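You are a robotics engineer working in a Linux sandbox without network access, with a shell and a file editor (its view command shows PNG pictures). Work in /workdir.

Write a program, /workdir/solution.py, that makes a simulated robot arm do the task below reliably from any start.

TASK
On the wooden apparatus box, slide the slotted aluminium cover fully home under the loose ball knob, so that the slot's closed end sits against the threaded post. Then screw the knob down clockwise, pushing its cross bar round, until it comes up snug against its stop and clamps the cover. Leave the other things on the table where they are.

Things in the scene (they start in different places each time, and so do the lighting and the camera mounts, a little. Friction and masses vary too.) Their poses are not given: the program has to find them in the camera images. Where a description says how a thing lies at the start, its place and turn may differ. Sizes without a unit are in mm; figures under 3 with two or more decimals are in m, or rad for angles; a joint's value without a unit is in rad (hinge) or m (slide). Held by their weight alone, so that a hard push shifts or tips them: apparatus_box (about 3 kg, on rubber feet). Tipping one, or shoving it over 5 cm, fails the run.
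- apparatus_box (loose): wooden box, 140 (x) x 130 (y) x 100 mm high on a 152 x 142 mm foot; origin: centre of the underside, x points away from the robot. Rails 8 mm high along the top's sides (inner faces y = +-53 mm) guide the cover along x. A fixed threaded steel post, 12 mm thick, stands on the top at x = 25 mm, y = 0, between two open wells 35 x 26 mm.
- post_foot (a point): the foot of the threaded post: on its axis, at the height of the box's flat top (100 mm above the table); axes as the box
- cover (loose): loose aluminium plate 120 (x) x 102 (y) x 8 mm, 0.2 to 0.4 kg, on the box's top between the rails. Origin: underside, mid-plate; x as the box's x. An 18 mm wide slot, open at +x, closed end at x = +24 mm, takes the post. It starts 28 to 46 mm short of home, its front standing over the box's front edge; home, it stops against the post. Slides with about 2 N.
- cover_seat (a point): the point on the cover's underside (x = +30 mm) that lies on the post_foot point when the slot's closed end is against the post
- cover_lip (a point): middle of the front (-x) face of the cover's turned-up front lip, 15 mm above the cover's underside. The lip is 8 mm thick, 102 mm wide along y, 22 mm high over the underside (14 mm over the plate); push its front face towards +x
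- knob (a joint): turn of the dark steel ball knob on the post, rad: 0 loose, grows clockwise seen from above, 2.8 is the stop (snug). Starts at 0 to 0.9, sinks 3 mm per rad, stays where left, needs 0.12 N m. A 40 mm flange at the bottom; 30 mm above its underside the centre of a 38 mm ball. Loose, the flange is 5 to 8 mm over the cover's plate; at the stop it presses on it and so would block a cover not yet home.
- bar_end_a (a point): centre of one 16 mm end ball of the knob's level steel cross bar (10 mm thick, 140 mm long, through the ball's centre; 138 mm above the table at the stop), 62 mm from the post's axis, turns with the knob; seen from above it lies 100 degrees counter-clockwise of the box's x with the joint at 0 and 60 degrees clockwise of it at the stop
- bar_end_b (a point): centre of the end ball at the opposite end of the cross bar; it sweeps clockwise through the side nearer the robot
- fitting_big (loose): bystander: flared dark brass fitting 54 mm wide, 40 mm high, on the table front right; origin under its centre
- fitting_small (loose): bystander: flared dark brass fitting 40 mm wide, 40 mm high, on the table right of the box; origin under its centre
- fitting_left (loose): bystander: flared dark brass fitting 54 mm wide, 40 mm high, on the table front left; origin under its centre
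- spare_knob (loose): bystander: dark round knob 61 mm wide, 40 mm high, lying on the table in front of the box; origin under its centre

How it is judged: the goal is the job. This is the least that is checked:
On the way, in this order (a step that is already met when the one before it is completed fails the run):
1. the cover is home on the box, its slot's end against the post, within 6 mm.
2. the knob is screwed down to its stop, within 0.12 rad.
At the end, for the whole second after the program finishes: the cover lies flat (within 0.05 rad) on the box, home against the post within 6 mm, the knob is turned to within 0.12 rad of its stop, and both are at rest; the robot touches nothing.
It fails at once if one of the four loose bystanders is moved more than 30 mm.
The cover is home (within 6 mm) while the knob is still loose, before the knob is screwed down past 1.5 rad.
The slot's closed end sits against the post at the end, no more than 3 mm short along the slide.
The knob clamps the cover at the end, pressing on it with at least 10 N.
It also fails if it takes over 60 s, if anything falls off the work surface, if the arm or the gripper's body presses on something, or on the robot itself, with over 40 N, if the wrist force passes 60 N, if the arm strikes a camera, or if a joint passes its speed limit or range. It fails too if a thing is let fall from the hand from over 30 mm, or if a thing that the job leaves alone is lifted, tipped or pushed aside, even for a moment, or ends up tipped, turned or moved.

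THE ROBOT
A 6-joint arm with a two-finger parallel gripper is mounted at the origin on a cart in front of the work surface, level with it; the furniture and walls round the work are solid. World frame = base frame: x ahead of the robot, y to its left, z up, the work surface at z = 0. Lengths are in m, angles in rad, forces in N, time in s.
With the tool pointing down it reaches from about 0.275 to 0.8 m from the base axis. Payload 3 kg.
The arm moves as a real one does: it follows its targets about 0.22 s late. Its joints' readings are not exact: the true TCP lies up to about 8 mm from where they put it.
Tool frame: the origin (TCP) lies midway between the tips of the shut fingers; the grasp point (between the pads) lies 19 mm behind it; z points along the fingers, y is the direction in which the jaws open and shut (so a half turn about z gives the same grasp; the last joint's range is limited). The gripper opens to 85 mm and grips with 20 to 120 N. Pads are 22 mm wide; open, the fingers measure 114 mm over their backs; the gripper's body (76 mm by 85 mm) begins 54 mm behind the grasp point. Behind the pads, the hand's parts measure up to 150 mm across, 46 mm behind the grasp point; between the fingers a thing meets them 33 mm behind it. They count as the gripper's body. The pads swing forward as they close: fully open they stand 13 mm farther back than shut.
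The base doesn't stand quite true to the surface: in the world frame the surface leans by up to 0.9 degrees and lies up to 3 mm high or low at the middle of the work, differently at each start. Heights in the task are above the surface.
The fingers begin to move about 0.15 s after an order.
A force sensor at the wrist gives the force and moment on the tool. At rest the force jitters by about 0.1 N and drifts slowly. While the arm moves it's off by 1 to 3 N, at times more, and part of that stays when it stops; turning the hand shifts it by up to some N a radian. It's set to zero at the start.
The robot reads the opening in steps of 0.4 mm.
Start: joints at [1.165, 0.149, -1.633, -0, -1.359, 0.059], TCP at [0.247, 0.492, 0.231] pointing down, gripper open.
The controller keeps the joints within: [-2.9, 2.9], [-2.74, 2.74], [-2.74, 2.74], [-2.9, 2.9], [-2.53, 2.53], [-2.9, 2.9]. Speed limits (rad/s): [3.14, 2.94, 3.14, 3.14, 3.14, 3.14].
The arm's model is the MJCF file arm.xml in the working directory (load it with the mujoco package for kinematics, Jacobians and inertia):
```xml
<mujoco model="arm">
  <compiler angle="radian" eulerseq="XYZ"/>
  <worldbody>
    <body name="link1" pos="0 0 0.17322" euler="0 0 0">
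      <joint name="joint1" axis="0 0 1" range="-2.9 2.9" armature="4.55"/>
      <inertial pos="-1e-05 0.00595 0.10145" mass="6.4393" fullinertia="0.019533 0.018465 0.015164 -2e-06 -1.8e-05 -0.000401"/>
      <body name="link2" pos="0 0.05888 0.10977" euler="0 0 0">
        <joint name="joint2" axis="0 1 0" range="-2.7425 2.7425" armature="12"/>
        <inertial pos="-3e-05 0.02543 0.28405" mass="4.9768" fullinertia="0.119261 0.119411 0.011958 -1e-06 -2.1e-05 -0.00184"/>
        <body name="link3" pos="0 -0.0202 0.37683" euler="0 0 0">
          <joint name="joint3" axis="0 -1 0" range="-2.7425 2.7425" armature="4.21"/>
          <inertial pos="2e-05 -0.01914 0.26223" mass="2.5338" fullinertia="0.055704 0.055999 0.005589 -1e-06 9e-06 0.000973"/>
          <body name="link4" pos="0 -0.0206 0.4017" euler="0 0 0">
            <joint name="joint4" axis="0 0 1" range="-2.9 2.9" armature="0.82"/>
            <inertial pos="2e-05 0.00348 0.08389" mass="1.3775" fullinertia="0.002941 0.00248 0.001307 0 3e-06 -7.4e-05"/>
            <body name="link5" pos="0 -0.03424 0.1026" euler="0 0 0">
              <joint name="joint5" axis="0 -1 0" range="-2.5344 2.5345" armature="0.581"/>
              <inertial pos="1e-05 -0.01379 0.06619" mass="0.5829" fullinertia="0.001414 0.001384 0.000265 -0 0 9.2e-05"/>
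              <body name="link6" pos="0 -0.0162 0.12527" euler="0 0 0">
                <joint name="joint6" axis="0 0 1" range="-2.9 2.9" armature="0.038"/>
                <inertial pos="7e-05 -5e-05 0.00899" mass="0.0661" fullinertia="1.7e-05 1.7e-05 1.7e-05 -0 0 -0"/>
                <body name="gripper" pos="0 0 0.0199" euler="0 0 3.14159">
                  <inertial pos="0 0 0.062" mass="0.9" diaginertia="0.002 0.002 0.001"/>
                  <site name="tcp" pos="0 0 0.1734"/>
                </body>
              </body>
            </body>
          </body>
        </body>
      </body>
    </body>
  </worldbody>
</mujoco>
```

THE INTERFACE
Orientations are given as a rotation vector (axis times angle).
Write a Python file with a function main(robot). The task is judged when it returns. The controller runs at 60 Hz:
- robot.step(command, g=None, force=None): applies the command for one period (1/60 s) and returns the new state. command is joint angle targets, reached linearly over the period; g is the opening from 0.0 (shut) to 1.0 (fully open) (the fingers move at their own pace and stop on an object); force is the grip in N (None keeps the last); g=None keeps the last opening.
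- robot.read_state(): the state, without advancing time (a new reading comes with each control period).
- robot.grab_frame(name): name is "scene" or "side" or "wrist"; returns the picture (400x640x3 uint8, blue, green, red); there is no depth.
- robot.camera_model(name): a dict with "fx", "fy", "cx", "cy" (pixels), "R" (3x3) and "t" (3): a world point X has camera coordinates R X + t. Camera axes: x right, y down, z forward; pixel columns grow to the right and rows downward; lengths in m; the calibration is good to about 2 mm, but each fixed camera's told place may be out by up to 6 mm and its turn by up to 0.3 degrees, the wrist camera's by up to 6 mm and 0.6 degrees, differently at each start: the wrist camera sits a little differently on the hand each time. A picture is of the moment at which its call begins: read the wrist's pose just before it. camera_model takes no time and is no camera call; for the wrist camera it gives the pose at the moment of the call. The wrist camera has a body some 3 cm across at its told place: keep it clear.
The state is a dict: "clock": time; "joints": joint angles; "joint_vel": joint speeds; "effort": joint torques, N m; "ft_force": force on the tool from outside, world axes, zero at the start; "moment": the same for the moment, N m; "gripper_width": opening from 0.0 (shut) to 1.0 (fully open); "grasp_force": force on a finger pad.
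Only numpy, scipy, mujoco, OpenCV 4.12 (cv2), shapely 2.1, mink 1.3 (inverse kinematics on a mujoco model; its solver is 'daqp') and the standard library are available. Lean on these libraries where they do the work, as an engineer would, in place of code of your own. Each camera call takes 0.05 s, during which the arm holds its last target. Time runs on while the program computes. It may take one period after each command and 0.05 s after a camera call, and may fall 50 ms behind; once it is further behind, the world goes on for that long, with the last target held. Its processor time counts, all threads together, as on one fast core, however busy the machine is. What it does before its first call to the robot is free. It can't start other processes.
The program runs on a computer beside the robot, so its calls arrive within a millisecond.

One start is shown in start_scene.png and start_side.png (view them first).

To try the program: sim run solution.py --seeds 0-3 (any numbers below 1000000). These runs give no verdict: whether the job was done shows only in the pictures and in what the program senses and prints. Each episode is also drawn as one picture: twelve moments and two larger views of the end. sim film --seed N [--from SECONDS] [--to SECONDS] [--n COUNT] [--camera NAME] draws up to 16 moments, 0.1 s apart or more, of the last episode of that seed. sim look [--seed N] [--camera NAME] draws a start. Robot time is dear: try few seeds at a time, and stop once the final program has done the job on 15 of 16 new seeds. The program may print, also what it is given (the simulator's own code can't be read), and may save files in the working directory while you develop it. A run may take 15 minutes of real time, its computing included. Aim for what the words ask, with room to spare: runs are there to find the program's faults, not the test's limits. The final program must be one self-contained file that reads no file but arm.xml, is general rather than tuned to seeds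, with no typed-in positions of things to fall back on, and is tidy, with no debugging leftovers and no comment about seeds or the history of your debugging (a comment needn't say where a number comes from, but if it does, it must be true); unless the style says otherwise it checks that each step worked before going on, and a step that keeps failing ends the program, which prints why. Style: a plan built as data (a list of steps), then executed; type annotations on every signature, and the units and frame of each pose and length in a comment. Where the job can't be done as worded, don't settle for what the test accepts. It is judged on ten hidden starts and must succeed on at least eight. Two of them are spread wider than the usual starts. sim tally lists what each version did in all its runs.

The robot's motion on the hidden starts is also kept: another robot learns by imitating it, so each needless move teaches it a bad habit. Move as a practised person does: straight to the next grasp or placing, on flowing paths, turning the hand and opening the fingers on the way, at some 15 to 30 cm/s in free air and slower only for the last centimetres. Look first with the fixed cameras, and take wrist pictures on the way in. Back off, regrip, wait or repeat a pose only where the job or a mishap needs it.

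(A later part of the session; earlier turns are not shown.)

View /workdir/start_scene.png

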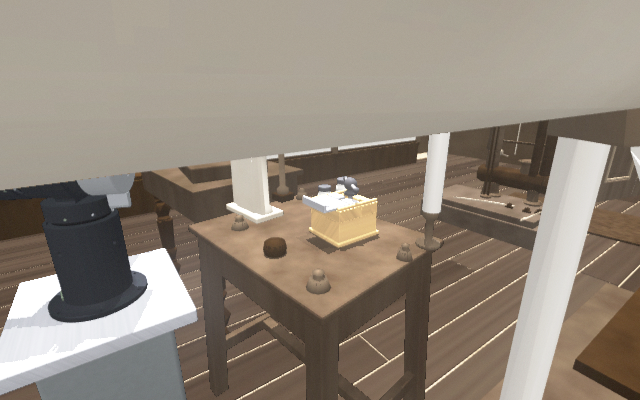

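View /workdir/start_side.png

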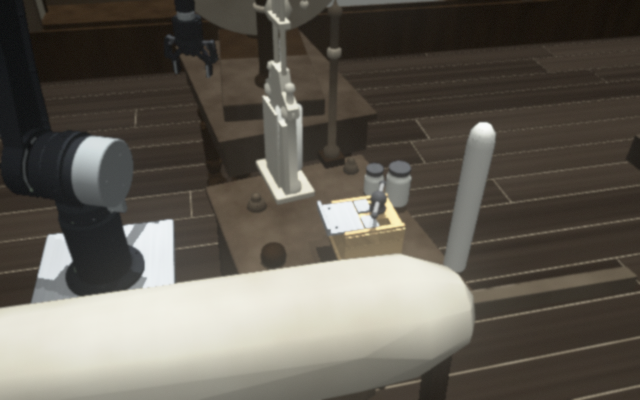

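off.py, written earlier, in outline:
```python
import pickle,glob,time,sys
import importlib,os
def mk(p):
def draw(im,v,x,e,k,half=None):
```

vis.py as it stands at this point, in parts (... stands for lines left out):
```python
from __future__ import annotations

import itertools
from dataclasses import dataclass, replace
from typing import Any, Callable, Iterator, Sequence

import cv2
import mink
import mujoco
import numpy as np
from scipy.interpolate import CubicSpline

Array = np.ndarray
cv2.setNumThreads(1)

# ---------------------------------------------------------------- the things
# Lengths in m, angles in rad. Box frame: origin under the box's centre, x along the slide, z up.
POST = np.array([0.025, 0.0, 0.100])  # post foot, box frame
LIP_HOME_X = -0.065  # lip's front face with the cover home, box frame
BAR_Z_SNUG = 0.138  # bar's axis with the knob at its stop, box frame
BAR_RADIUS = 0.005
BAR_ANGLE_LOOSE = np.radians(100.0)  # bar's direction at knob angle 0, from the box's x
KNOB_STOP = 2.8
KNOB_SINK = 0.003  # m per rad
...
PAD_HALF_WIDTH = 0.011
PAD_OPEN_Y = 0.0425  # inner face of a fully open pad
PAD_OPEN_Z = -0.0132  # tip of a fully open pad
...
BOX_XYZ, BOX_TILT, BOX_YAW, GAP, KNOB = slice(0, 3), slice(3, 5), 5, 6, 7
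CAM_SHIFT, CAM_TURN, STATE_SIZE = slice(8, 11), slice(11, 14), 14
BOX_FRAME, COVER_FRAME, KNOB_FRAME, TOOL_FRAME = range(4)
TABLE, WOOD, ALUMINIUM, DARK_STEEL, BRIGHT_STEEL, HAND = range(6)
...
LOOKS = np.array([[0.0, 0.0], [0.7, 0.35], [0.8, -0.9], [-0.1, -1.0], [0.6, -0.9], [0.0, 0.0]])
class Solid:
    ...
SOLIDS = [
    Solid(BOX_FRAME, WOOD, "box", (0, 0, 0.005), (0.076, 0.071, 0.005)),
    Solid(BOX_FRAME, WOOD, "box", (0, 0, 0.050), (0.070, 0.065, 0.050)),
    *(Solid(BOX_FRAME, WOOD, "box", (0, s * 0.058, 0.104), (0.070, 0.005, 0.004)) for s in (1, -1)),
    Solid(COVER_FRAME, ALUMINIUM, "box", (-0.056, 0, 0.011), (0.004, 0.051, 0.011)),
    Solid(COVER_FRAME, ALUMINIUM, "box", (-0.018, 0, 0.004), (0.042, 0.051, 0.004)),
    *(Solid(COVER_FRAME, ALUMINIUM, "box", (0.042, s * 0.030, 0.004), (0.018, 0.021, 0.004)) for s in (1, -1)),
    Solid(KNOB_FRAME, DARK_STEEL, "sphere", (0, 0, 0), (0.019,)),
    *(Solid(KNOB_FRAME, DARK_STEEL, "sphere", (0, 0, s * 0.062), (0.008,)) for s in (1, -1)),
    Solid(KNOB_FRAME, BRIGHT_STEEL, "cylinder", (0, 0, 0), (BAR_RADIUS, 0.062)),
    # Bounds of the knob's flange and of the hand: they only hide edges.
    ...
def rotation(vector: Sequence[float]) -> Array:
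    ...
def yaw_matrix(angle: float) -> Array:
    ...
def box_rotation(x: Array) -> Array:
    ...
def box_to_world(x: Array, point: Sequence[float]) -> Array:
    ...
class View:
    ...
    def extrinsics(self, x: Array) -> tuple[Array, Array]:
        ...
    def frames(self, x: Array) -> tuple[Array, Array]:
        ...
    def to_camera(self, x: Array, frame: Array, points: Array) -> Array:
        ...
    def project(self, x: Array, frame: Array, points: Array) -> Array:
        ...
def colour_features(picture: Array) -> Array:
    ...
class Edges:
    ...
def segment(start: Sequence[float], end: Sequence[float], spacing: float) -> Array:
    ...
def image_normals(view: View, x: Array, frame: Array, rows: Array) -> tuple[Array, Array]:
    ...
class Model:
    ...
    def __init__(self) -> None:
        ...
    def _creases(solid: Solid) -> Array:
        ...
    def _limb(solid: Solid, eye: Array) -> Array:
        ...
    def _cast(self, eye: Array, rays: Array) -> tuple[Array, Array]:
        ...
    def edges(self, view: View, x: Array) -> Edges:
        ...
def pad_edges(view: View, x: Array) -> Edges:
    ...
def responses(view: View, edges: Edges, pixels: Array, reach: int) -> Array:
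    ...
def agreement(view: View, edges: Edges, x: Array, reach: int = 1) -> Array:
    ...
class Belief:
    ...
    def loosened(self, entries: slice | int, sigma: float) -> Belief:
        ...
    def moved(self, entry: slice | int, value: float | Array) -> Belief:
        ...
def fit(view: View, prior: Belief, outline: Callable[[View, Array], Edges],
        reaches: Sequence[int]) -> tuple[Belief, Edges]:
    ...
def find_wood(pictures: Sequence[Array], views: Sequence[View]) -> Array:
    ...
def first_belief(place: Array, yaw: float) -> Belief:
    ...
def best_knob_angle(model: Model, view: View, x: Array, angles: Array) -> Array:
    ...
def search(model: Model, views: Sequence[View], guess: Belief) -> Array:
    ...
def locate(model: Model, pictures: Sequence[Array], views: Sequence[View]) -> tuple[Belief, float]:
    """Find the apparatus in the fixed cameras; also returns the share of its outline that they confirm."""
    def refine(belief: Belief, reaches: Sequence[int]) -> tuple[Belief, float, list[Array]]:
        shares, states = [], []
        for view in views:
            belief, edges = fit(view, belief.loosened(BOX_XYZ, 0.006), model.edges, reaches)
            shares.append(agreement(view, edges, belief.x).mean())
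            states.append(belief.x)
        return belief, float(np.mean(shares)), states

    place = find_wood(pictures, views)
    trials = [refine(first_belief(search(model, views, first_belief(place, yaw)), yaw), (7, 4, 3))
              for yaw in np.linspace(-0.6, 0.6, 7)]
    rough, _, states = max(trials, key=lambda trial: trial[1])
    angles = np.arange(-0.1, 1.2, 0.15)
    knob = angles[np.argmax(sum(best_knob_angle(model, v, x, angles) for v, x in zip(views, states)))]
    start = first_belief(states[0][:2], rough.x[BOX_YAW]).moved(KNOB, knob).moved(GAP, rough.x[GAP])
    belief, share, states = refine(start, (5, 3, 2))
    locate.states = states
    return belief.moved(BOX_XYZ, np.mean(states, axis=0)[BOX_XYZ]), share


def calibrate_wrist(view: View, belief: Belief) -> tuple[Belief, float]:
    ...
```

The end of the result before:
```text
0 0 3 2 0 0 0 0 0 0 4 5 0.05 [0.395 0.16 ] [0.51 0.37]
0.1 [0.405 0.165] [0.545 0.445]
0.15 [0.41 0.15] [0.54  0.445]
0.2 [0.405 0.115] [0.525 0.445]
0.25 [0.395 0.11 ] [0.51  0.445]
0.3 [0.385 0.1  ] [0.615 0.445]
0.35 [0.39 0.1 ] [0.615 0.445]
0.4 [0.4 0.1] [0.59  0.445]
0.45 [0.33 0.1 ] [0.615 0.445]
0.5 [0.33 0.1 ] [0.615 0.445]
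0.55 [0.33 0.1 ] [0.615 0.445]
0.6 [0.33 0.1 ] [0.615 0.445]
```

```bash
cd /workdir; cat > mot.py <<'E'


# ---------------------------------------------------------------- the arm
# A pose is (x, y, z, yaw): the TCP in m and the turn of the tool's x about the vertical in rad, tool pointing down.
PERIOD = 1 / 60  # s
WRIST_LIMIT = 2.86  # rad: the last joint's range, less a margin
BUMP_FORCE = 15.0  # N: more than any step needs


class Arm:
    """The robot, commanded by poses in the world frame."""

    def __init__(self, robot: Any, model: mujoco.MjModel) -> None:
        self.robot = robot
        self.solver, self.measured = mink.Configuration(model), mink.Configuration(model)
        self.task = mink.FrameTask("tcp", "site", position_cost=1.0, orientation_cost=1.0)
        self.states: deque[dict] = deque([robot.read_state()], maxlen=60)
        self.solver.update(self.states[-1]["joints"])
        self.targets: deque[Array] = deque([self.pose()] * 2, maxlen=40)  # the latest commanded poses

    def tool(self) -> tuple[Array, Array]:
        """Measured rotation and position (m) of the tool, world frame."""
        self.measured.update(self.robot.read_state()["joints"])
        frame = self.measured.get_transform_frame_to_world("tcp", "site")
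        return frame.rotation().as_matrix(), frame.translation()

    def pose(self) -> Array:
        """Measured pose, world frame; its yaw is counted on through the last joint's whole range."""
        rot, position = self.tool()
        rough = self.measured.q[0] - self.measured.q[5]
        return np.r_[position, rough + math.remainder(math.atan2(rot[1, 0], rot[0, 0]) - rough, math.tau)]

    def clock(self) -> float:
        """Time in s."""
        return self.robot.read_state()["clock"]

    def command(self, pose: Array, opening: float | None = None) -> None:
        """Send a pose (world frame) and an opening (0..1) for one period."""
        down = mink.SO3.from_matrix(yaw_matrix(pose[3]) @ np.diag([1.0, -1.0, -1.0]))
        self.task.set_target(mink.SE3.from_rotation_and_translation(down, pose[:3]))
        for _ in range(2):
            self.solver.integrate_inplace(mink.solve_ik(self.solver, [self.task], 1.0, "daqp", 1e-6), 1.0)
        self.states.append(self.robot.step(self.solver.q, g=opening, force=20.0))
        self.targets.append(pose)

    def hold(self, pose: Array, duration: float) -> None:
        """Command one pose (world frame) for duration (s)."""
        for _ in range(round(duration / PERIOD)):
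            self.command(pose)

    def wrench(self, periods: int) -> Array:
        """Force (N) and moment (N m) on the tool, world axes, averaged over the last periods."""
        return np.mean([np.r_[s["ft_force"], s["moment"]] for s in list(self.states)[-periods:]], axis=0)

    def picture(self, name: str) -> tuple[Array, View]:
        """A camera's picture, raw and prepared for fitting."""
        tool_rot, tool_pos = self.tool()
        camera, opening = self.robot.camera_model(name), self.robot.read_state()["gripper_width"]
        picture = self.robot.grab_frame(name)
        return picture, View(name == "wrist", colour_features(picture), np.array([camera["fx"], camera["fy"]]),
                             np.array([camera["cx"], camera["cy"]]), np.asarray(camera["R"]),
                             np.asarray(camera["t"]), tool_rot, tool_pos, opening)


def pose_to_world(x: Array, pose: Array) -> Array:
    """A pose (m, rad) from the box frame to the world frame."""
    return np.r_[box_to_world(x, pose[:3]), pose[3] + x[BOX_YAW]]


def pose_to_box(x: Array, pose: Array) -> Array:
    """A pose (m, rad) from the world frame to the box frame."""
    return np.r_[(pose[:3] - x[BOX_XYZ]) @ box_rotation(x), pose[3] - x[BOX_YAW]]


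# ---------------------------------------------------------------- the plan
PUSH_Z = 0.111  # m, box frame: shut finger tips half way up the lip
HOME_X = LIP_HOME_X - PAD_HALF_WIDTH  # m, box frame: the TCP when the cover is home
LIP_STANDOFF = 0.010  # m short of the lip, where the push begins
OVER_BAR_Z = 0.166  # m, box frame: the TCP while the fingers cross the bar
TURN_Z = 0.113  # m, box frame: the TCP while the open pads reach below the bar
BAR_STANDOFF = 0.25  # rad of free turn between pads and bar as the hand comes down
# rad by which the jaws' axis trails the bar when the open pads' inner corners touch it
PAD_LEAD = math.atan2(PAD_HALF_WIDTH, PAD_OPEN_Y) + math.asin(BAR_RADIUS / math.hypot(PAD_HALF_WIDTH, PAD_OPEN_Y))
# (x, y, z) in m, world frame: a lane near the base that keeps the hand clear of the tall white stand (furniture)
LANE = [(0.272, 0.300, 0.225), (0.322, 0.110, 0.200)]
HOME_FORCE = 4.0  # N above the sliding force
SNUG_TORQUE = 0.40  # N m
GAP_TOLERANCE = 0.0015  # m
KNOB_TOLERANCE = 0.06  # rad
SEEN_SHARE = 0.6  # share of an expected outline that a picture must show to count
ATTEMPTS = 3


class Failure(Exception):
    """The job cannot go on; the message says why."""


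@dataclass(frozen=True)
class Waypoint:
    """A pose (box frame; m, rad), and how the hand gets there from the one before."""
    pose: Sequence[float]
    speed: float  # m/s, mean
    turn_rate: float = 1.6  # rad/s, mean, at most
    opening: float | None = None  # ordered on the way
    look: bool = False  # take wrist pictures on the way
    feel: bool = False  # watch for the step's stop on the way


@dataclass(frozen=True)
class Step:
    """A move and its check."""
    name: str
    route: Callable[[Array, Array], list[Waypoint]]  # of the state and the starting pose (box frame)
    check: Callable[[Job], str | None]  # what is wrong afterwards, if anything
    stop: Callable[[Job], bool] | None = None  # the contact that ends the move
    runs_on: bool = False  # the hand carries on into the next step without halting


def turning_pose(x: Array, knob: float) -> Array:
    """Pose (box frame) in which the open pads bear on both arms of the bar with the knob at that angle (rad).

    Where the last joint runs out of range, the hand shifts sideways and one pad finishes the turn.
    """
    wanted = BAR_ANGLE_LOOSE - knob + PAD_LEAD - np.pi / 2
    post = box_to_world(x, POST)
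    base_turn = math.atan2(post[1], post[0]) + math.asin(0.0324 / math.hypot(*post[:2]))  # the arm's side offset, m
    yaw = max(wanted, base_turn - WRIST_LIMIT - x[BOX_YAW])
    shift = (yaw_matrix(wanted) - yaw_matrix(yaw)) @ [-PAD_HALF_WIDTH, -PAD_OPEN_Y, 0.0]
    return np.array([POST[0] + shift[0], POST[1] + shift[1], TURN_Z, yaw])


def route_to_lip(x: Array, start: Array) -> list[Waypoint]:
    """Past the stand and down to just in front of the lip, shutting the fingers on the way."""
    here = pose_to_world(x, start)
    lane = [Waypoint(pose_to_box(x, np.r_[point, x[BOX_YAW] + share * start[3]]), 0.26, opening=0.0)
            for point, share in zip(LANE, (0.65, 0.3)) if point[1] < here[1] - 0.05 and here[0] < point[0]]
    front = HOME_X - x[GAP] - LIP_STANDOFF
    return [*lane,
            Waypoint((front - 0.030, 0, PUSH_Z + 0.022, 0), 0.22, opening=0.0, look=True),
            Waypoint((front - 0.010, 0, PUSH_Z, 0), 0.09, look=True),
            Waypoint((front, 0, PUSH_Z, 0), 0.05, look=True)]


def route_push(x: Array, start: Array) -> list[Waypoint]:
    """Straight along the slide, creeping over the last millimetres."""
    return [Waypoint((HOME_X - 0.007, 0, PUSH_Z, 0), 0.05),
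            Waypoint((HOME_X - 0.002, 0, PUSH_Z, 0), 0.02),
            Waypoint((HOME_X + 0.008, 0, PUSH_Z, 0), 0.007, feel=True)]


def route_to_bar(x: Array, start: Array) -> list[Waypoint]:
    """Up from the lip, over the bar and down astride the ball, opening and turning the hand on the way."""
    yaw = turning_pose(x, x[KNOB] - BAR_STANDOFF)[3]
    off_lip = [Waypoint((HOME_X - 0.004, 0, PUSH_Z + 0.014, 0), 0.09),
               Waypoint((HOME_X + 0.012, 0, OVER_BAR_Z - 0.008, 0.25 * yaw), 0.16, opening=1.0)]
    return [*(off_lip if start[0] < HOME_X + 0.01 else []),
            Waypoint((POST[0] - 0.030, 0, OVER_BAR_Z, 0.85 * yaw), 0.18, opening=1.0, look=True),
            Waypoint((POST[0], 0, OVER_BAR_Z - 0.012, yaw), 0.13, look=True),
            Waypoint((POST[0], 0, TURN_Z + 0.006, yaw), 0.10, look=True)]


def route_turn(x: Array, start: Array) -> list[Waypoint]:
    """Clockwise about the post, creeping over the last degrees."""
    def to(knob: float, rate: float, feel: bool = False) -> Waypoint:
        return Waypoint(turning_pose(x, knob), 0.06, turn_rate=rate, feel=feel)

    swing = [(x[KNOB], 0.8), (x[KNOB] + 0.3, 1.2), (KNOB_STOP - 0.45, 1.7), (KNOB_STOP - 0.2, 0.9)]
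    return [*(to(knob, rate) for knob, rate in swing if x[KNOB] < KNOB_STOP - 0.8),
            to(KNOB_STOP - 0.09, 0.4, feel=True), to(KNOB_STOP + 0.2, 0.15, feel=True)]


def route_away(x: Array, start: Array) -> list[Waypoint]:
    """Ease the pads off the bar and rise."""
    free = turning_pose(x, min(x[KNOB], KNOB_STOP) - 0.15)
    return [Waypoint(free + [0, 0, 0.002, 0], 0.06, turn_rate=0.7),
            Waypoint(free + [0, 0, 0.075, 0], 0.15)]


def cover_stopped(job: Job) -> bool:
    """Whether the post pushes back on the cover."""
    slide = box_rotation(job.belief.x)[:, 0]
    return float((job.unloaded[:3] - job.arm.wrench(2)[:3]) @ slide) > HOME_FORCE


def knob_stopped(job: Job) -> bool:
    """Whether the torque about the post has risen to snug."""
    wrench = job.arm.wrench(2)
    lever = job.arm.pose()[:3] - box_to_world(job.belief.x, POST)
    torque = wrench[5] + np.cross(lever, wrench[:3] - job.unloaded[:3])[2]
    return torque > SNUG_TORQUE


def check_seen(job: Job) -> str | None:
    """The wrist camera must have confirmed the box on the way."""
    return None if job.sightings > 0 or job.look() else "the wrist camera does not see the box where it should be"


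def check_cover(job: Job) -> str | None:
    """The cover must be seen home."""
    felt_gap = HOME_X - job.pose()[0]
    job.belief = job.belief.moved(GAP, np.clip(felt_gap, 0.0, job.belief.x[GAP])).loosened(GAP, 0.005)
    if not job.look():
        return "the wrist camera does not see the cover where it was pushed"
    gap = job.belief.x[GAP]
    return None if gap < GAP_TOLERANCE else f"the cover is {gap * 1000:.1f} mm short of home"


def check_knob(job: Job) -> str | None:
    """The knob must be seen at its stop."""
    if not job.look_at_knob():
        return "the wrist camera does not see the cross bar"
    short = KNOB_STOP - job.belief.x[KNOB]
    return None if short < KNOB_TOLERANCE else f"the knob is {short:.2f} rad short of its stop"


def check_clear(job: Job) -> str | None:
    """The hand must be above the knob, and the job still done."""
    job.arm.hold(job.arm.targets[-1], 0.25)
    return "the hand is not clear of the knob" if job.pose()[2] < OVER_BAR_Z else check_knob(job)


PLAN = [
    Step("reach the cover's lip", route_to_lip, check_seen, runs_on=True),
    Step("slide the cover home", route_push, check_cover, stop=cover_stopped),
    Step("straddle the knob", route_to_bar, check_seen, runs_on=True),
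    Step("screw the knob down", route_turn, check_knob, stop=knob_stopped),
    Step("withdraw", route_away, check_clear),
]


# ---------------------------------------------------------------- execution
LOOK_INTERVAL = 0.3  # s between wrist pictures on the way
BLEND_TIME = 0.15  # s over which a route takes up a new estimate


class Job:
    """Carries out steps, and keeps the estimate of the apparatus up to date."""

    def __init__(self, arm: Arm, model: Model) -> None:
        self.arm, self.model = arm, model
        self.belief = self.survey()
        self.steering = self.belief.x.copy()  # the state that routes follow: the estimate, smoothed
        self.sightings = 0  # wrist pictures of this move that confirmed the estimate
        self.unloaded = np.zeros(6)  # the wrench just before the stop is watched for

    def survey(self) -> Belief:
        """Find the apparatus with the fixed cameras, and calibrate the wrist camera, before moving."""
        for _ in range(ATTEMPTS):
            pictures, views = zip(*(self.arm.picture(name) for name in ("scene", "side")))
            belief, share = locate(self.model, pictures, views)
            if share > SEEN_SHARE:
                break
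        else:
            raise Failure("the fixed cameras do not show the apparatus box")
        calibrated, share = calibrate_wrist(self.arm.picture("wrist")[1], belief)
        belief = calibrated if share > SEEN_SHARE else belief
        for entries, sigma in ((BOX_XYZ, 0.008), (BOX_TILT, 0.01), (BOX_YAW, 0.02), (GAP, 0.002), (KNOB, 0.06)):
            belief = belief.loosened(entries, sigma)
        return belief

    def pose(self) -> Array:
        """Measured pose of the hand, box frame."""
        return pose_to_box(self.belief.x, self.arm.pose())

    def update(self, view: View) -> Edges | None:
        """Refine the estimate with a wrist view; returns the outlines if the view confirms them."""
        prior = self.belief.loosened(BOX_XYZ, 0.001).loosened(BOX_YAW, 0.003).loosened(KNOB, 0.02)
        unsure = np.trace(prior.cov[BOX_XYZ, BOX_XYZ]) > 0.007 ** 2
        belief, edges = fit(view, prior, self.model.edges, (22, 14, 8, 4, 3) if unsure else (10, 5, 3))
        if len(edges.points) < 50 or agreement(view, edges, belief.x).mean() < SEEN_SHARE:
            return None
        self.belief = belief
        self.sightings += 1
        return edges

    def look(self) -> bool:
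        """Take a wrist picture; returns whether it confirmed the estimate."""
        return self.update(self.arm.picture("wrist")[1]) is not None

    def look_at_knob(self) -> bool:
        """Measure the knob's angle afresh in a wrist picture; returns whether the bar was seen."""
        view = self.arm.picture("wrist")[1]
        pushed = BAR_ANGLE_LOOSE + PAD_LEAD - np.pi / 2 - self.pose()[3]
        angles = np.clip(pushed, 0.0, KNOB_STOP) + np.arange(-0.24, 0.25, 0.06)
        angle = angles[best_knob_angle(self.model, view, self.belief.x, angles).argmax()]
        self.belief = self.belief.moved(KNOB, angle).loosened(KNOB, 0.1).loosened(BOX_XYZ, 0.002)
        edges = self.update(view)
        if edges is None:
            return False
        shown = agreement(view, edges, self.belief.x)[edges.frame == KNOB_FRAME]
        return len(shown) >= 15 and shown.mean() > SEEN_SHARE

    def move(self, step: Step) -> str | None:
        """Follow a step's route without halting at its waypoints; returns what went wrong, if anything."""
        arm = self.arm
        origin, previous = arm.targets[-1], arm.targets[-2]
        start = pose_to_box(self.steering, origin)
        waypoints = step.route(self.steering, start)
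        legs = np.diff([start, *(w.pose for w in waypoints)], axis=0)
        times = np.cumsum([max(np.linalg.norm(leg[:3]) / w.speed, abs(leg[3]) / w.turn_rate, 3 * PERIOD)
                           for leg, w in zip(legs, waypoints)])
        if np.allclose(origin, previous):
            times += 0.3 * times[0]  # room to gather speed
        knots = np.r_[-PERIOD, 0.0, times, 2 * times[-1] - np.r_[0.0, times][-2]]
        self.sightings, self.unloaded = 0, arm.wrench(10)
        began, next_look, elapsed, blended = arm.clock(), 0.0, 0.0, 0.0
        while elapsed < times[-1]:
            elapsed = min(arm.clock() - began + PERIOD, times[-1])
            self.steering += (self.belief.x - self.steering) * (1 - np.exp((blended - elapsed) / BLEND_TIME))
            blended = elapsed
            fresh = step.route(self.steering, start)
            waypoints = fresh if len(fresh) == len(waypoints) else waypoints
            poses = np.array([pose_to_box(self.steering, previous), pose_to_box(self.steering, origin),
                              *(w.pose for w in waypoints)])
            beyond = poses[-1] + step.runs_on * (poses[-1] - poses[-2])
            pose = PchipInterpolator(knots, np.vstack([poses, beyond]))(elapsed)
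            waypoint = waypoints[np.searchsorted(times, elapsed)]
            arm.command(pose_to_world(self.steering, pose), waypoint.opening)
            if not waypoint.feel:
                self.unloaded = arm.wrench(15)
            elif step.stop(self):
                arm.hold(arm.pose(), 2 * PERIOD)
                return None
            if np.linalg.norm(arm.wrench(3)[:3]) > BUMP_FORCE:
                self.back_off()
                return "the hand bumped into something"
            if waypoint.look and elapsed >= next_look and self.in_sight():
                self.look()
                next_look = elapsed + LOOK_INTERVAL
        return "no stop was felt" if step.stop else None

    def in_sight(self) -> bool:
        """Whether the hand is near enough for the wrist camera to take in the cover."""
        return bool(np.linalg.norm(self.pose()[:2] - [HOME_X, 0.0]) < 0.15)

    def back_off(self) -> None:
        """Return to where the hand was shortly before a bump, and look again."""
        for pose in np.linspace(self.arm.pose(), self.arm.targets[0], 20):
            self.arm.command(pose)
        self.arm.hold(self.arm.targets[-1], 0.3)
        self.belief = self.belief.loosened(BOX_XYZ, 0.005).loosened(GAP, 0.005).loosened(KNOB, 0.2)
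        self.look()

    def run(self, step: Step) -> None:
        """Do a step, again if its check fails."""
        for _ in range(ATTEMPTS):
            mishap, fault = self.move(step), step.check(self)
            if not (mishap or fault):
                return
            print(f"{step.name}: {mishap or fault}")
        raise Failure(f"could not {step.name}: {mishap or fault}")


def main(robot: Any) -> None:
    """Slide the cover home and screw the knob down."""
    model, arm_model = Model(), mujoco.MjModel.from_xml_path("arm.xml")
    try:
        job = Job(Arm(robot, arm_model), model)
        for step in PLAN:
            job.run(step)
    except Failure as failure:
        print(f"Stopped: {failure}")
        return
    print(f"Done: cover {job.belief.x[GAP] * 1000:.1f} mm short of home, knob at {job.belief.x[KNOB]:.2f} rad")
E
python - <<'E'
s=open('vis.py').read()
s=s.replace('import itertools\nfrom dataclasses import dataclass, replace\nfrom typing import Any, Callable, Iterator, Sequence','import itertools\nimport math\nfrom collections import deque\nfrom dataclasses import dataclass\nfrom typing import Any, Callable, Sequence').replace('CubicSpline','PchipInterpolator').replace('    locate.states = states\n','')
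open('solution.py','w').write(s+open('mot.py').read())
E
cat > hook.py <<'E'

import pickle,time,os
_main=main; LOG=dict(steps=[],views=[],marks=[],pics=[])
class _R:
    def __init__(s,r): s.r=r
    def __getattr__(s,n): return getattr(s.r,n)
    def step(s,q,g=None,force=None):
        st=s.r.step(q,g=g,force=force); LOG['steps'].append((np.array(q),st)); return st
    def grab_frame(s,n):
        st=s.r.read_state();c=s.r.camera_model(n);im=s.r.grab_frame(n);LOG['pics'].append((n,st,c,im));return im
_u=Job.update
def _upd(s,v):
    b0=s.belief; e=_u(s,v); LOG['views'].append((len(LOG['pics'])-1,b0.x,b0.cov,s.belief.x,e is not None)); return e
Job.update=_upd
_m=Job.move
def _mv(s,step):
    t=s.arm.clock(); r=_m(s,step); LOG['marks'].append((step.name,t,s.arm.clock(),r,s.belief.x.copy(),s.pose())); return r
Job.move=_mv
def main(robot):
    try: _main(_R(robot))
    finally:
        n=f"data/r{time.time():.2f}_{int(abs(LOG['pics'][0][2]['t'][0])*1e6)}.pkl"; pickle.dump(LOG,open(n,'wb')); print(n)
E
cat > dev.sh <<'E'
cat solution.py hook.py > dev.py; sim run dev.py --seeds $1
E
cat > ana.py <<'E'
import os;os.environ['MOD']='solution'
from off import *
np.set_printoptions(precision=1)
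def tcp(q):
    d.qpos[:]=q;mujoco.mj_kinematics(m,d);return np.r_[d.site_xpos[0],q[0]-q[5]]
if __name__=='__main__':
  f=sys.argv[1] if len(sys.argv)>1 else sorted(glob.glob('data/r*'))[-1]
  L=pickle.load(open(f,'rb'));r=[]
  for i,x0,c0,x,ok in L['views']:
    p=L['pics'][i];v=mk(p);e=M.edges(v,x);print(round(p[1]['clock'],2),ok,fmt(x),len(e.points),round(agreement(v,e,x).mean(),2))
    o=p[3].copy()
    for q,g in zip(v.project(x,e.frame,e.points),agreement(v,e,x)): cv2.circle(o,tuple(q.round().astype(int).tolist()),1,(0,255,0) if g>.5 else (0,0,255),-1)
    r.append(o)
  while len(r)%3:r.append(r[0]*0)
  cv2.imwrite('z.png',np.vstack([np.hstack(r[i:i+3]) for i in range(0,len(r),3)]))
  for n,t0,t1,res,x,p in L['marks']:
    print(n,round(t0,2),round(t1,2),res,p[:3]*1000,round(p[3],3))
    if n.startswith(('slide','screw')):
      for q,s in L['steps'][::3]:
        if t0<s['clock']<t1+.45:
          a,b=pose_to_box(x,tcp(q)),pose_to_box(x,tcp(s['joints']));F=s['ft_force']@box_rotation(x)
          k=lambda y:round(BAR_ANGLE_LOOSE+PAD_LEAD-np.pi/2-y,3)
          print('  ',round(s['clock'],2),*((round((a[0]-HOME_X)*1e3,1),(b[:3]-[HOME_X,0,0])*1e3) if n[1]=='l' else (k(a[3]),k(b[3]),(b[:3]-POST)*1e3)),F,round(s['moment'][2],3))
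E
sh dev.sh 0; python ana.py
```

```text
seed 0: ran (16.67 s, 0.38 s of it while the program computed)
  peaks (forces smoothed over 0.04 s; joint_speed as a share of its limit): {'wrist_N': 13.94, 'joint_speed': 0.59}
  printed:
    screw the knob down: the wrist camera does not see the cross bar
    screw the knob down: the wrist camera does not see the cross bar
    screw the knob down: the wrist camera does not see the cross bar
    Stopped: could not screw the knob down: the wrist camera does not see the cross bar
    data/r1799225445.57_431636.pkl
seed 0 drawn, picture: /workdir/pics/film_31_0.png
1 run
2.86 True xyz [617.5 -25.9   7.2] tilt [ 0.3 -0. ] yaw -30.8 gap 31.7 knob 0.482 cam [ 3.   3.  -0.9] [ 0.1 -0.  -0.1] 82 0.99
3.16 True xyz [617.1 -25.5   7. ] tilt [0.4 0.1] yaw -30.7 gap 32.0 knob 0.483 cam [ 3.   3.  -0.9] [ 0.1 -0.  -0.1] 93 0.98
3.46 True xyz [617.3 -25.5   7.3] tilt [ 0.5 -0.1] yaw -30.5 gap 31.8 knob 0.483 cam [ 3.   3.  -0.9] [ 0.1 -0.1 -0.1] 81 0.99
5.03 True xyz [616.8 -26.4   7.4] tilt [ 0.7 -0.3] yaw -30.7 gap -0.2 knob 0.480 cam [ 3.   3.1 -1. ] [ 0.  -0.1 -0.2] 96 0.98
5.53 True xyz [616.9 -26.4   7.4] tilt [ 0.7 -0.3] yaw -30.6 gap -0.1 knob 0.485 cam [ 3.   3.1 -1. ] [ 0.1 -0.1 -0.2] 115 0.99
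5.84 True xyz [616.9 -26.5   7.3] tilt [ 0.7 -0.3] yaw -30.6 gap -0.0 knob 0.485 cam [ 3.   3.1 -1. ] [ 0.1 -0.1 -0.2] 157 0.99
6.16 True xyz [616.8 -26.9   7. ] tilt [ 0.7 -0.4] yaw -30.6 gap 0.0 knob 0.486 cam [ 2.9  3.2 -1. ] [ 0.1 -0.1 -0.2] 114 0.96
9.04 True xyz [616.8 -28.4   6.6] tilt [ 0.4 -0.2] yaw -30.6 gap 0.1 knob 2.766 cam [ 3.4  3.4 -1.4] [ 0.1 -0.3 -0.3] 106 0.95
15.16 True xyz [616.8 -28.5   6.5] tilt [ 0.4 -0.2] yaw -30.6 gap 0.1 knob 2.783 cam [ 3.4  3.4 -1.5] [ 0.1 -0.3 -0.3] 107 0.95
15.26 True xyz [616.8 -28.5   6.5] tilt [ 0.4 -0.2] yaw -30.6 gap 0.1 knob 2.790 cam [ 3.5  3.4 -1.5] [ 0.1 -0.3 -0.3] 106 0.95
reach the cover's lip 0.47 3.58 None [-130.8   -0.5  113.8] -0.004
slide the cover home 3.58 5.03 None [-75.7  -0.1 110.9] 0.0
   3.59 -41.2 [-53.8  -0.4 113.4] [ 0.6 -0.3 -0.3] -0.006
   3.64 -39.1 [-50.9  -0.3 112.5] [ 0.7 -0.8 -0.9] -0.008
   3.69 -36.6 [-48.   -0.1 112. ] [ 1.  -0.7 -0.1] -0.001
   3.74 -34.0 [-45.2  -0.  111.8] [ 0.9 -0.8 -0.2] -0.008
   3.79 -31.2 [-42.5   0.1 111.6] [ 1.1 -0.7  0.1] -0.019
   3.84 -28.3 [-39.9   0.2 111.5] [ 1.  -0.4  0. ] -0.005
   3.89 -25.3 [-37.1   0.3 111.4] [ 0.9 -0.3 -0.5] -0.006
   3.94 -22.4 [-34.2   0.4 111.3] [ 0.4 -0.3 -0.6] -0.006
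   3.99 -19.5 [-31.3   0.6 111.3] [-0.9  0.6  1.2] -0.01
   4.04 -16.7 [-28.2   0.8 111.2] [-0.4 -0.1  1.7] -0.005
   4.09 -14.1 [-25.1   0.9 111.2] [-0.3 -0.5  1.4] -0.014
   4.14 -11.8 [-22.    1.1 111.2] [ 0.1 -1.1  1.1] -0.009
   4.19 -9.7 [-19.3   1.  111.2] [-0.1 -0.7  1.6] -0.012
   4.24 -7.9 [-16.9   0.7 111.1] [-0.3 -0.6  1.9] -0.004
   4.29 -6.5 [-14.6   0.5 111.1] [-0.7 -0.4  1.4] -0.0
   4.34 -5.3 [-12.4   0.4 111. ] [-0.5 -0.7  1.1] -0.008
   4.39 -4.1 [-10.4   0.3 110.9] [-0.7 -0.4  1.3] -0.023
   4.44 -3.2 [ -8.7   0.2 110.9] [-0.3 -0.4  1.4] 0.013
   4.49 -2.4 [ -7.2   0.2 110.9] [-0.7 -0.2  1.4] -0.021
   4.54 -1.8 [ -5.9   0.1 110.9] [-0.4 -0.2  1.3] 0.011
   4.59 -1.2 [ -4.8   0.1 110.9] [-0.2 -0.2  1. ] -0.011
   4.64 -0.6 [ -3.8   0.  110.9] [-0.1 -0.4  1.3] -0.001
   4.69 -0.1 [ -3.    0.  110.9] [-0.4 -0.8  1.2] -0.004
   4.74 0.5 [ -2.3   0.  110.9] [-0.3 -0.6  1.1] -0.013
   4.79 1.0 [ -1.6   0.  110.9] [-0.3 -0.7  0.7] -0.021
   4.84 1.5 [ -1.    0.  110.9] [-0.3 -0.4  0.7] -0.005
   4.89 2.0 [ -0.4   0.  110.9] [-0.1 -0.4  0.4] -0.008
   4.94 2.5 [  0.1  -0.  110.9] [-2.1 -0.2  1.6] -0.003
   4.99 3.0 [  0.3  -0.1 110.9] [-5.   0.7  3.5] -0.006
   5.09 0.2 [  0.4  -0.2 110.9] [-8.2  0.9  5.9] -0.017
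   5.14 -0.7 [  0.4  -0.2 110.9] [-8.1  0.9  5.8] -0.02
   5.19 -2.2 [  0.4  -0.2 110.9] [-8.   0.9  5.9] 0.011
   5.24 -3.6 [  0.4  -0.2 110.9] [-7.8  1.   5.8] 0.004
   5.29 -4.1 [  0.2  -0.4 110.9] [-2.4  0.8  3. ] -0.011
   5.34 -2.8 [ -0.1  -0.7 111.7] [ 1.3 -0.4 -0.3] -0.002
   5.39 0.2 [ -0.8  -1.1 114. ] [ 0.8 -0.1 -0.8] -0.014
   5.44 4.5 [ -2.   -2.  117.6] [ 0.6 -0.7 -0.2] -0.004
straddle the knob 5.08 6.46 None [ 24.9   1.4 144.5] 0.304
screw the knob down 6.46 9.04 None [ 25.1   0.2 112.3] -2.238
   6.49 0.24 0.237 [ 1.1  1.9 41.6] [ 0.8 -0.3 -0.1] -0.026
   6.54 0.264 0.236 [ 1.9  2.  36.4] [ 1.  -0.9  0.3] -0.027
   6.59 0.302 0.236 [ 1.6  1.7 31. ] [ 0.9 -0.5 -0.7] -0.003
   6.64 0.35 0.243 [ 1.   1.1 26.2] [ 1.3 -0.4 -0.1] -0.028
   6.69 0.403 0.259 [ 0.4  0.7 22.5] [1.7 0.3 0. ] -0.019
   6.74 0.456 0.284 [ 0.3  0.5 19.9] [ 0.8 -0.4 -0. ] -0.006
   6.79 0.506 0.317 [ 0.3  0.5 18.2] [ 1.  -0.6 -0.3] -0.003
   6.84 0.56 0.356 [ 0.4  0.6 16.9] [ 1.3 -0.4  0.3] -0.007
   6.89 0.618 0.399 [ 0.5  0.6 16. ] [ 1.3 -0.6  1. ] -0.009
   6.94 0.681 0.446 [ 0.5  0.6 15.3] [ 0.9 -0.3  0.3] -0.0
   6.99 0.746 0.496 [ 0.5  0.6 14.9] [ 1.2 -0.3  0.6] 0.038
   7.04 0.815 0.55 [ 0.6  0.6 14.7] [ 1.4 -1.   1.4] 0.121
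   7.09 0.889 0.607 [ 0.7  0.6 14.6] [ 1.  -1.2  0.8] 0.147
   7.14 0.968 0.668 [ 0.7  0.6 14.5] [ 1.9 -1.4  0.8] 0.141
   7.19 1.053 0.733 [ 0.7  0.6 14.4] [ 2.6 -1.8 -0.1] 0.141
   7.24 1.141 0.802 [ 0.8  0.7 14.3] [ 3.4 -1.9 -1.8] 0.134
   7.29 1.233 0.875 [ 0.8  0.7 14.2] [ 3.3 -3.1 -2.1] 0.157
   7.34 1.328 0.953 [ 0.9  0.7 14.1] [ 5.  -2.8 -2.4] 0.149
   7.39 1.424 1.036 [ 0.9  0.7 14. ] [ 3.7 -2.8 -2.1] 0.16
   7.44 1.52 1.122 [ 0.8  0.7 13.9] [ 3.2 -2.6 -4.1] 0.152
   7.49 1.617 1.211 [ 0.8  0.6 13.8] [ 3.7 -3.1 -2.9] 0.158
   7.54 1.713 1.302 [ 0.8  0.6 13.8] [ 3.9 -2.8 -4. ] 0.157
   7.59 1.807 1.395 [ 0.8  0.6 13.8] [ 3.6 -4.  -3.8] 0.171
   7.64 1.898 1.489 [ 0.7  0.6 13.8] [ 3.3 -4.6 -3.6] 0.157
   7.69 1.987 1.583 [ 0.7  0.6 13.7] [ 2.5 -4.4 -3.2] 0.158
   7.74 2.071 1.677 [ 0.7  0.6 13.7] [ 2.2 -4.6 -3.2] 0.158
   7.79 2.15 1.769 [ 0.7  0.5 13.7] [ 2.3 -4.4 -2.9] 0.145
   7.84 2.224 1.859 [ 0.6  0.5 13.7] [ 2.4 -4.7 -3. ] 0.168
   7.89 2.291 1.946 [ 0.6  0.5 13.7] [ 1.6 -4.3 -2.5] 0.134
   7.94 2.351 2.029 [ 0.6  0.5 13.6] [ 0.9 -5.  -2.4] 0.168
   7.99 2.405 2.107 [ 0.6  0.5 13.6] [ 0.7 -6.2 -3.1] 0.15
   8.04 2.457 2.18 [ 0.5  0.5 13.6] [ 0.1 -5.  -3.1] 0.151
   8.09 2.505 2.248 [ 0.5  0.5 13.6] [-0.2 -4.8 -2.3] 0.141
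   8.14 2.548 2.311 [ 0.5  0.5 13.6] [-0.5 -5.6 -2.5] 0.141
   8.19 2.584 2.369 [ 0.5  0.5 13.5] [-0.3 -4.6 -2.5] 0.127
   8.24 2.612 2.423 [ 0.5  0.5 13.5] [-0.3 -4.8 -2.3] 0.128
   8.29 2.637 2.471 [ 0.5  0.5 13.5] [-0.4 -4.4 -2.8] 0.135
   8.34 2.66 2.513 [ 0.5  0.5 13.5] [-0.8 -5.1 -1.8] 0.127
   8.39 2.679 2.551 [ 0.5  0.5 13.5] [-0.8 -4.9 -2.2] 0.136
   8.44 2.696 2.583 [ 0.4  0.5 13.5] [-1.3 -5.  -2.6] 0.135
   8.49 2.709 2.612 [ 0.4  0.5 13.5] [-1.1 -4.3 -2.4] 0.121
   8.54 2.721 2.637 [ 0.4  0.5 13.5] [-1.1 -4.1 -2.6] 0.132
   8.59 2.733 2.658 [ 0.4  0.5 13.5] [-1.4 -4.7 -3.3] 0.142
   8.64 2.745 2.677 [ 0.4  0.4 13.5] [-1.7 -6.  -3.6] 0.188
   8.69 2.756 2.693 [ 0.4  0.4 13.5] [-2.4 -6.2 -3.8] 0.226
   8.74 2.767 2.708 [ 0.4  0.4 13.5] [-2.5 -6.6 -3.9] 0.241
   8.79 2.778 2.722 [ 0.4  0.4 13.5] [-2.8 -7.1 -4.3] 0.273
   8.84 2.788 2.735 [ 0.3  0.4 13.3] [-3.9 -7.8 -3. ] 0.305
   8.89 2.799 2.747 [ 0.3  0.3 13. ] [-4.4 -8.4  0.2] 0.334
   8.94 2.808 2.758 [ 0.2  0.3 12.7] [-4.9 -8.8  2.8] 0.367
   8.99 2.817 2.769 [ 0.2  0.2 12.5] [-5.4 -9.1  5.7] 0.397
   9.04 2.773 2.78 [ 0.1  0.2 12.3] [-6.  -9.2  7.9] 0.423
   9.14 2.772 2.787 [ 0.1  0.2 12.1] [-6.2 -8.9  9.7] 0.421
   9.19 2.77 2.786 [ 0.1  0.2 12.1] [-5.7 -9.2  9.4] 0.413
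   9.24 2.769 2.782 [ 0.1  0.2 12.1] [-4.8 -7.9  8.4] 0.341
   9.29 2.766 2.779 [ 0.1  0.2 12.1] [-4.1 -6.1  6. ] 0.27
   9.34 2.762 2.776 [ 0.1  0.3 12.1] [-3.4 -5.2  5.7] 0.205
   9.39 2.757 2.773 [ 0.1  0.3 12. ] [-3.3 -4.3  4.3] 0.19
   9.44 2.752 2.77 [ 0.1  0.3 12. ] [-2.5 -3.7  4.2] 0.123
screw the knob down 9.09 15.16 None [ 24.9  -0.5 114.3] -2.258
   9.14 2.772 2.787 [-0.7  0.9 12.5] [-6.2 -9.   9.6] 0.421
   9.19 2.77 2.786 [-0.7  0.9 12.5] [-5.7 -9.2  9.3] 0.413
   9.24 2.768 2.782 [-0.7  0.9 12.5] [-4.8 -8.   8.4] 0.341
   9.29 2.765 2.779 [-0.7  0.9 12.5] [-4.1 -6.1  6. ] 0.27
   9.34 2.762 2.776 [-0.7  0.9 12.5] [-3.4 -5.3  5.6] 0.205
   9.39 2.757 2.773 [-0.7  1.  12.5] [-3.3 -4.4  4.3] 0.19
   9.44 2.751 2.77 [-0.7  1.  12.5] [-2.5 -3.8  4.1] 0.123
   9.49 2.745 2.766 [-0.7  1.  12.5] [-1.7 -3.1  2.6] 0.083
   9.54 2.738 2.762 [-0.7  1.  12.4] [-0.9 -2.2  1.2] 0.047
   9.59 2.731 2.757 [-0.7  1.  12.4] [-0.2 -1.7  0.7] 0.013
   9.64 2.722 2.751 [-0.7  1.  12.4] [ 0.5 -1.6  0.3] -0.015
   9.69 2.713 2.745 [-0.7  1.  12.4] [ 0.1 -1.3  0.1] -0.006
   9.74 2.704 2.738 [-0.7  1.  12.4] [-0.3 -1.7  0.1] -0.021
   9.79 2.694 2.731 [-0.7  1.  12.4] [-0.2 -1.5  0.1] -0.029
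   9.84 2.683 2.723 [-0.7  1.  12.4] [ 0.1 -1.5  0.4] -0.025
   9.89 2.672 2.714 [-0.7  1.  12.4] [-0.3 -1.8  0.1] -0.018
   9.94 2.66 2.705 [-0.7  1.  12.4] [-0.1 -1.3 -0.1] -0.006
   9.99 2.648 2.695 [-0.5  1.1 12.4] [-0.5 -1.3 -0.1] -0.009
   10.04 2.635 2.684 [-0.3  1.2 12.4] [-0.3 -1.3  0. ] 0.002
   10.09 2.622 2.673 [-0.3  1.2 12.4] [ 0.  -1.4  0.2] -0.006
   10.14 2.608 2.661 [-0.3  1.2 12.4] [-0.2 -1.1 -0.1] -0.017
   10.19 2.594 2.649 [-0.5  1.1 12.3] [-0.2 -0.9  0.2] -0.02
   10.24 2.58 2.637 [-0.7  1.  12. ] [-0.5 -1.4  0.3] -0.025
   10.29 2.565 2.624 [-0.9  0.9 11.8] [ 0.2 -1.8  0.1] 0.003
   10.34 2.55 2.61 [-0.9  0.9 11.8] [ 0.2 -1.6 -0.1] -0.008
   10.39 2.534 2.596 [-0.9  0.9 11.8] [ 0.  -1.3 -0.3] 0.001
   10.44 2.519 2.582 [-0.9  0.9 11.8] [-0.3 -1.1  0.2] -0.012
   10.49 2.503 2.568 [-0.8  0.7 11.8] [ 0.4 -1.8 -0. ] -0.006
   10.54 2.487 2.553 [-0.6  0.4 11.8] [ 0.6 -1.5  0.3] -0.006
   10.59 2.47 2.538 [-0.5  0.2 11.8] [ 0.2 -1.3  0.3] -0.001
   10.64 2.454 2.523 [-0.5  0.1 11.8] [ 0.6 -2.   0. ] -0.01
   10.69 2.437 2.507 [-0.4  0.  11.8] [ 0.5 -1.4  0.6] -0.02
   10.74 2.42 2.491 [-0.4 -0.  11.8] [ 0.5 -1.7  0.3] -0.011
   10.79 2.404 2.475 [-0.4 -0.  11.8] [-0.1 -2.2  0.2] -0.004
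   10.84 2.387 2.459 [-0.4 -0.1 11.8] [ 0.3 -1.7 -0.2] -0.006
   10.89 2.37 2.442 [-0.4 -0.1 11.8] [ 0.5 -1.6  0.3] -0.009
   10.94 2.353 2.426 [-0.4 -0.1 11.8] [ 0.5 -1.6 -0.1] -0.003
   10.99 2.335 2.409 [-0.4 -0.1 11.8] [ 0.  -1.4 -0.2] -0.013
   11.04 2.318 2.392 [-0.3 -0.1 11.8] [ 0.4 -1.5  0.1] -0.01
   11.09 2.301 2.375 [-0.3 -0.2 11.8] [ 0.5 -1.7 -0. ] -0.002
   11.14 2.284 2.358 [-0.3 -0.2 11.8] [-0.2 -1.9  0.2] -0.007
   11.19 2.268 2.341 [-0.3 -0.2 11.8] [-0.2 -1.4 -0.1] -0.017
   11.24 2.251 2.324 [-0.3 -0.2 11.8] [ 0.1 -1.3 -0.2] -0.016
   11.29 2.234 2.307 [-0.3 -0.2 11.8] [ 0.1 -1.8 -0.1] -0.009
   11.34 2.218 2.29 [-0.3 -0.3 11.8] [ 0.1 -1.4 -0.2] -0.012
   11.39 2.202 2.274 [-0.3 -0.3 11.8] [ 0.3 -1.6  0.2] 0.003
   11.44 2.186 2.257 [-0.3 -0.3 11.8] [ 0.5 -1.8 -0.5] 0.003
   11.49 2.17 2.24 [-0.3 -0.3 11.8] [ 0.1 -1.4 -0.5] -0.011
   11.54 2.155 2.224 [-0.2 -0.3 11.8] [ 0.5 -1.7 -0.4] -0.021
   11.59 2.139 2.208 [-0.2 -0.4 11.8] [ 0.1 -1.3  0.3] -0.004
   11.64 2.125 2.192 [-0.2 -0.4 11.8] [ 0.4 -1.8  0.8] -0.025
   11.69 2.11 2.176 [-0.2 -0.4 11.8] [ 0.4 -1.9  0.5] -0.023
   11.74 2.096 2.161 [-0.2 -0.4 11.8] [ 0.9 -1.8  0.1] 0.003
   11.79 2.082 2.145 [-0.2 -0.4 11.8] [ 0.5 -1.5 -0.2] 0.002
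   11.84 2.069 2.13 [-0.2 -0.5 11.8] [ 0.5 -1.8  0.1] -0.004
   11.89 2.056 2.116 [-0.2 -0.5 11.8] [ 1.1 -1.6 -0.3] -0.017
   11.94 2.043 2.102 [-0.2 -0.5 11.8] [ 0.8 -1.1  0. ] -0.012
   11.99 2.031 2.088 [-0.2 -0.5 11.8] [ 0.6 -1.3  0.1] -0.017
   12.04 2.02 2.074 [-0.2 -0.4 11.8] [ 0.5 -1.6 -0.1] 0.0
   12.09 2.009 2.061 [-0.2 -0.5 11.8] [ 0.8 -1.1  0.1] -0.034
   12.14 1.999 2.049 [-0.2 -0.5 11.8] [ 0.7 -1.3 -0.2] -0.0
   12.19 1.989 2.037 [-0.2 -0.5 11.8] [ 0.6 -1.5 -0. ] -0.022
   12.24 1.98 2.025 [-0.2 -0.4 11.8] [ 0.4 -1.2 -0.1] -0.018
   12.29 1.971 2.014 [-0.2 -0.5 11.8] [ 0.3 -1.4 -0. ] -0.015
   12.34 1.964 2.004 [-0.2 -0.5 11.8] [ 0.5 -1.2  0.1] -0.032
   12.39 1.956 1.994 [-0.2 -0.5 11.8] [ 0.3 -1.2 -0. ] -0.023
   12.44 1.95 1.985 [-0.2 -0.5 11.8] [ 0.  -1.2  0.2] -0.013
   12.49 1.944 1.976 [-0.2 -0.5 11.8] [ 0.3 -1.   0.2] -0.021
   12.54 1.939 1.968 [-0.2 -0.5 11.8] [ 0.5 -1.2  0.1] -0.001
   12.59 1.935 1.961 [-0.2 -0.5 11.8] [ 0.3 -1.2 -0. ] -0.009
   12.64 1.932 1.954 [-0.2 -0.5 11.8] [ 0.4 -1.3  0.3] -0.007
   12.69 1.929 1.948 [-0.2 -0.5 11.8] [ 0.5 -1.5  0. ] -0.024
   12.74 1.928 1.943 [-0.2 -0.4 11.8] [ 0.7 -1.4  0.3] -0.019
   12.79 1.927 1.939 [-0.2 -0.4 11.8] [ 0.4 -1.   0.1] -0.005
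   12.84 1.941 1.936 [-0.2 -0.5 11.8] [ 0.6 -1.3  0.2] -0.013
   12.89 2.0 1.933 [-0.2 -0.5 11.8] [ 0.6 -1.4  0.1] 0.011
   12.94 2.083 1.934 [-0.2 -0.4 11.9] [ 0.6 -1.4 -0.2] 0.01
   12.99 2.164 1.952 [-0.1 -0.4 12.3] [ 0.8 -1.8  0.2] 0.001
   13.04 2.219 1.987 [-0.  -0.3 12.6] [ 0.9 -1.4  0.6] -0.011
   13.09 2.236 2.035 [ 0.  -0.3 12.7] [ 0.6 -1.  -0.1] -0.01
   13.14 2.248 2.085 [ 0.  -0.3 12.8] [ 1.  -1.8  0.2] 0.004
   13.19 2.257 2.129 [ 0.  -0.3 12.8] [ 0.4 -1.1  0.2] 0.006
   13.24 2.265 2.165 [ 0.  -0.3 12.8] [ 0.3 -1.4 -0.2] -0.019
   13.29 2.272 2.194 [ 0.  -0.3 12.8] [ 0.4 -1.5 -0.3] -0.005
   13.34 2.277 2.216 [ 0.  -0.3 12.8] [ 0.4 -1.4  0.1] -0.012
   13.39 2.282 2.233 [ 0.  -0.3 12.8] [ 0.6 -1.3  0.1] -0.005
   13.44 2.285 2.247 [ 0.  -0.3 12.8] [-0.2 -1.3  0.2] -0.024
   13.49 2.289 2.258 [ 0.  -0.3 12.8] [-0.2 -1.5 -0. ] 0.001
   13.54 2.292 2.267 [ 0.  -0.3 12.8] [-0.  -1.4  0. ] -0.015
   13.59 2.295 2.274 [ 0.  -0.3 12.8] [ 0.3 -1.4 -0.2] -0.012
   13.64 2.298 2.28 [ 0.  -0.3 12.8] [ 0.3 -1.6 -0.3] -0.018
   13.69 2.303 2.285 [ 0.  -0.3 12.8] [ 0.3 -1.2  0.2] -0.011
   13.74 2.308 2.289 [ 0.  -0.3 12.8] [ 0.4 -1.5  0.1] -0.003
   13.79 2.314 2.293 [ 0.  -0.3 12.8] [ 0.3 -1.7  0. ] -0.025
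   13.84 2.321 2.298 [-0.2 -0.5 12.8] [ 0.2 -1.7 -0. ] -0.015
   13.89 2.33 2.303 [-0.4 -0.5 12.8] [ 0.2 -1.4 -0.2] -0.006
   13.94 2.341 2.308 [-0.4 -0.6 12.8] [-0.  -1.6  0.1] 0.001
   13.99 2.355 2.315 [-0.4 -0.6 12.8] [ 0.1 -1.6  0.5] -0.01
   14.04 2.387 2.323 [-0.4 -0.6 12.8] [-0.  -1.2  0.1] -0.015
   14.09 2.436 2.333 [-0.4 -0.5 12.8] [-0.1 -1.5  0.2] -0.005
   14.14 2.493 2.35 [-0.4 -0.5 12.8] [ 0.2 -1.1 -0.3] -0.003
   14.19 2.548 2.375 [-0.4 -0.6 12.8] [ 0.2 -1.6  0. ] -0.011
   14.24 2.591 2.409 [-0.4 -0.6 12.8] [ 0.1 -1.5 -0. ] -0.016
   14.29 2.619 2.448 [-0.4 -0.6 12.8] [ 0.1 -1.   0.2] -0.029
   14.34 2.643 2.49 [-0.4 -0.6 12.8] [ 0.1 -1.5  0.2] -0.029
   14.39 2.665 2.528 [-0.4 -0.6 12.8] [ 0.3 -1.6  0.1] -0.005
   14.44 2.684 2.564 [-0.4 -0.6 12.8] [ 0.  -1.2 -0.6] 0.003
   14.49 2.7 2.595 [-0.4 -0.5 12.8] [-0.  -1.2  0.2] -0.012
   14.54 2.713 2.623 [-0.4 -0.5 12.8] [ 0.2 -1.6  0. ] -0.005
   14.59 2.725 2.647 [-0.4 -0.6 12.8] [ 0.  -1.1 -0.2] -0.023
   14.64 2.736 2.667 [-0.4 -0.5 12.8] [ 0.1 -1.7 -0.2] 0.012
   14.69 2.748 2.686 [-0.4 -0.5 12.8] [-0.  -1.4 -0. ] -0.004
   14.74 2.759 2.702 [-0.4 -0.6 12.8] [-0.  -1.6 -0.2] -0.008
   14.79 2.77 2.716 [-0.4 -0.6 12.8] [-0.  -1.5  0.2] 0.014
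   14.84 2.781 2.73 [-0.3 -0.5 12.9] [-0.4 -1.6 -0.5] -0.021
   14.89 2.791 2.742 [ 0.1 -0.3 13.3] [-0.1 -1.8 -0. ] -0.013
   14.94 2.801 2.754 [ 0.5 -0.  13.8] [-1.7 -3.2 -1.5] 0.085
   14.99 2.811 2.766 [ 0.4 -0.1 14. ] [-3.3 -4.5 -3.7] 0.191
   15.04 2.82 2.777 [ 0.1 -0.3 14. ] [-4.5 -6.  -4.9] 0.239
   15.09 2.829 2.787 [-0.1 -0.4 14.1] [-6.2 -7.7 -6.6] 0.379
   15.14 2.793 2.797 [-0.2 -0.5 14.2] [-5.9 -7.8 -9. ] 0.428
   15.24 2.807 2.807 [-0.1 -0.5 14.4] [ -5.4  -8.  -10.9] 0.457
screw the knob down 15.21 15.26 None [ 24.9  -0.5 114.4] -2.265
   15.24 2.807 2.807 [-0.1 -0.5 14.4] [ -5.4  -8.  -10.9] 0.457
```

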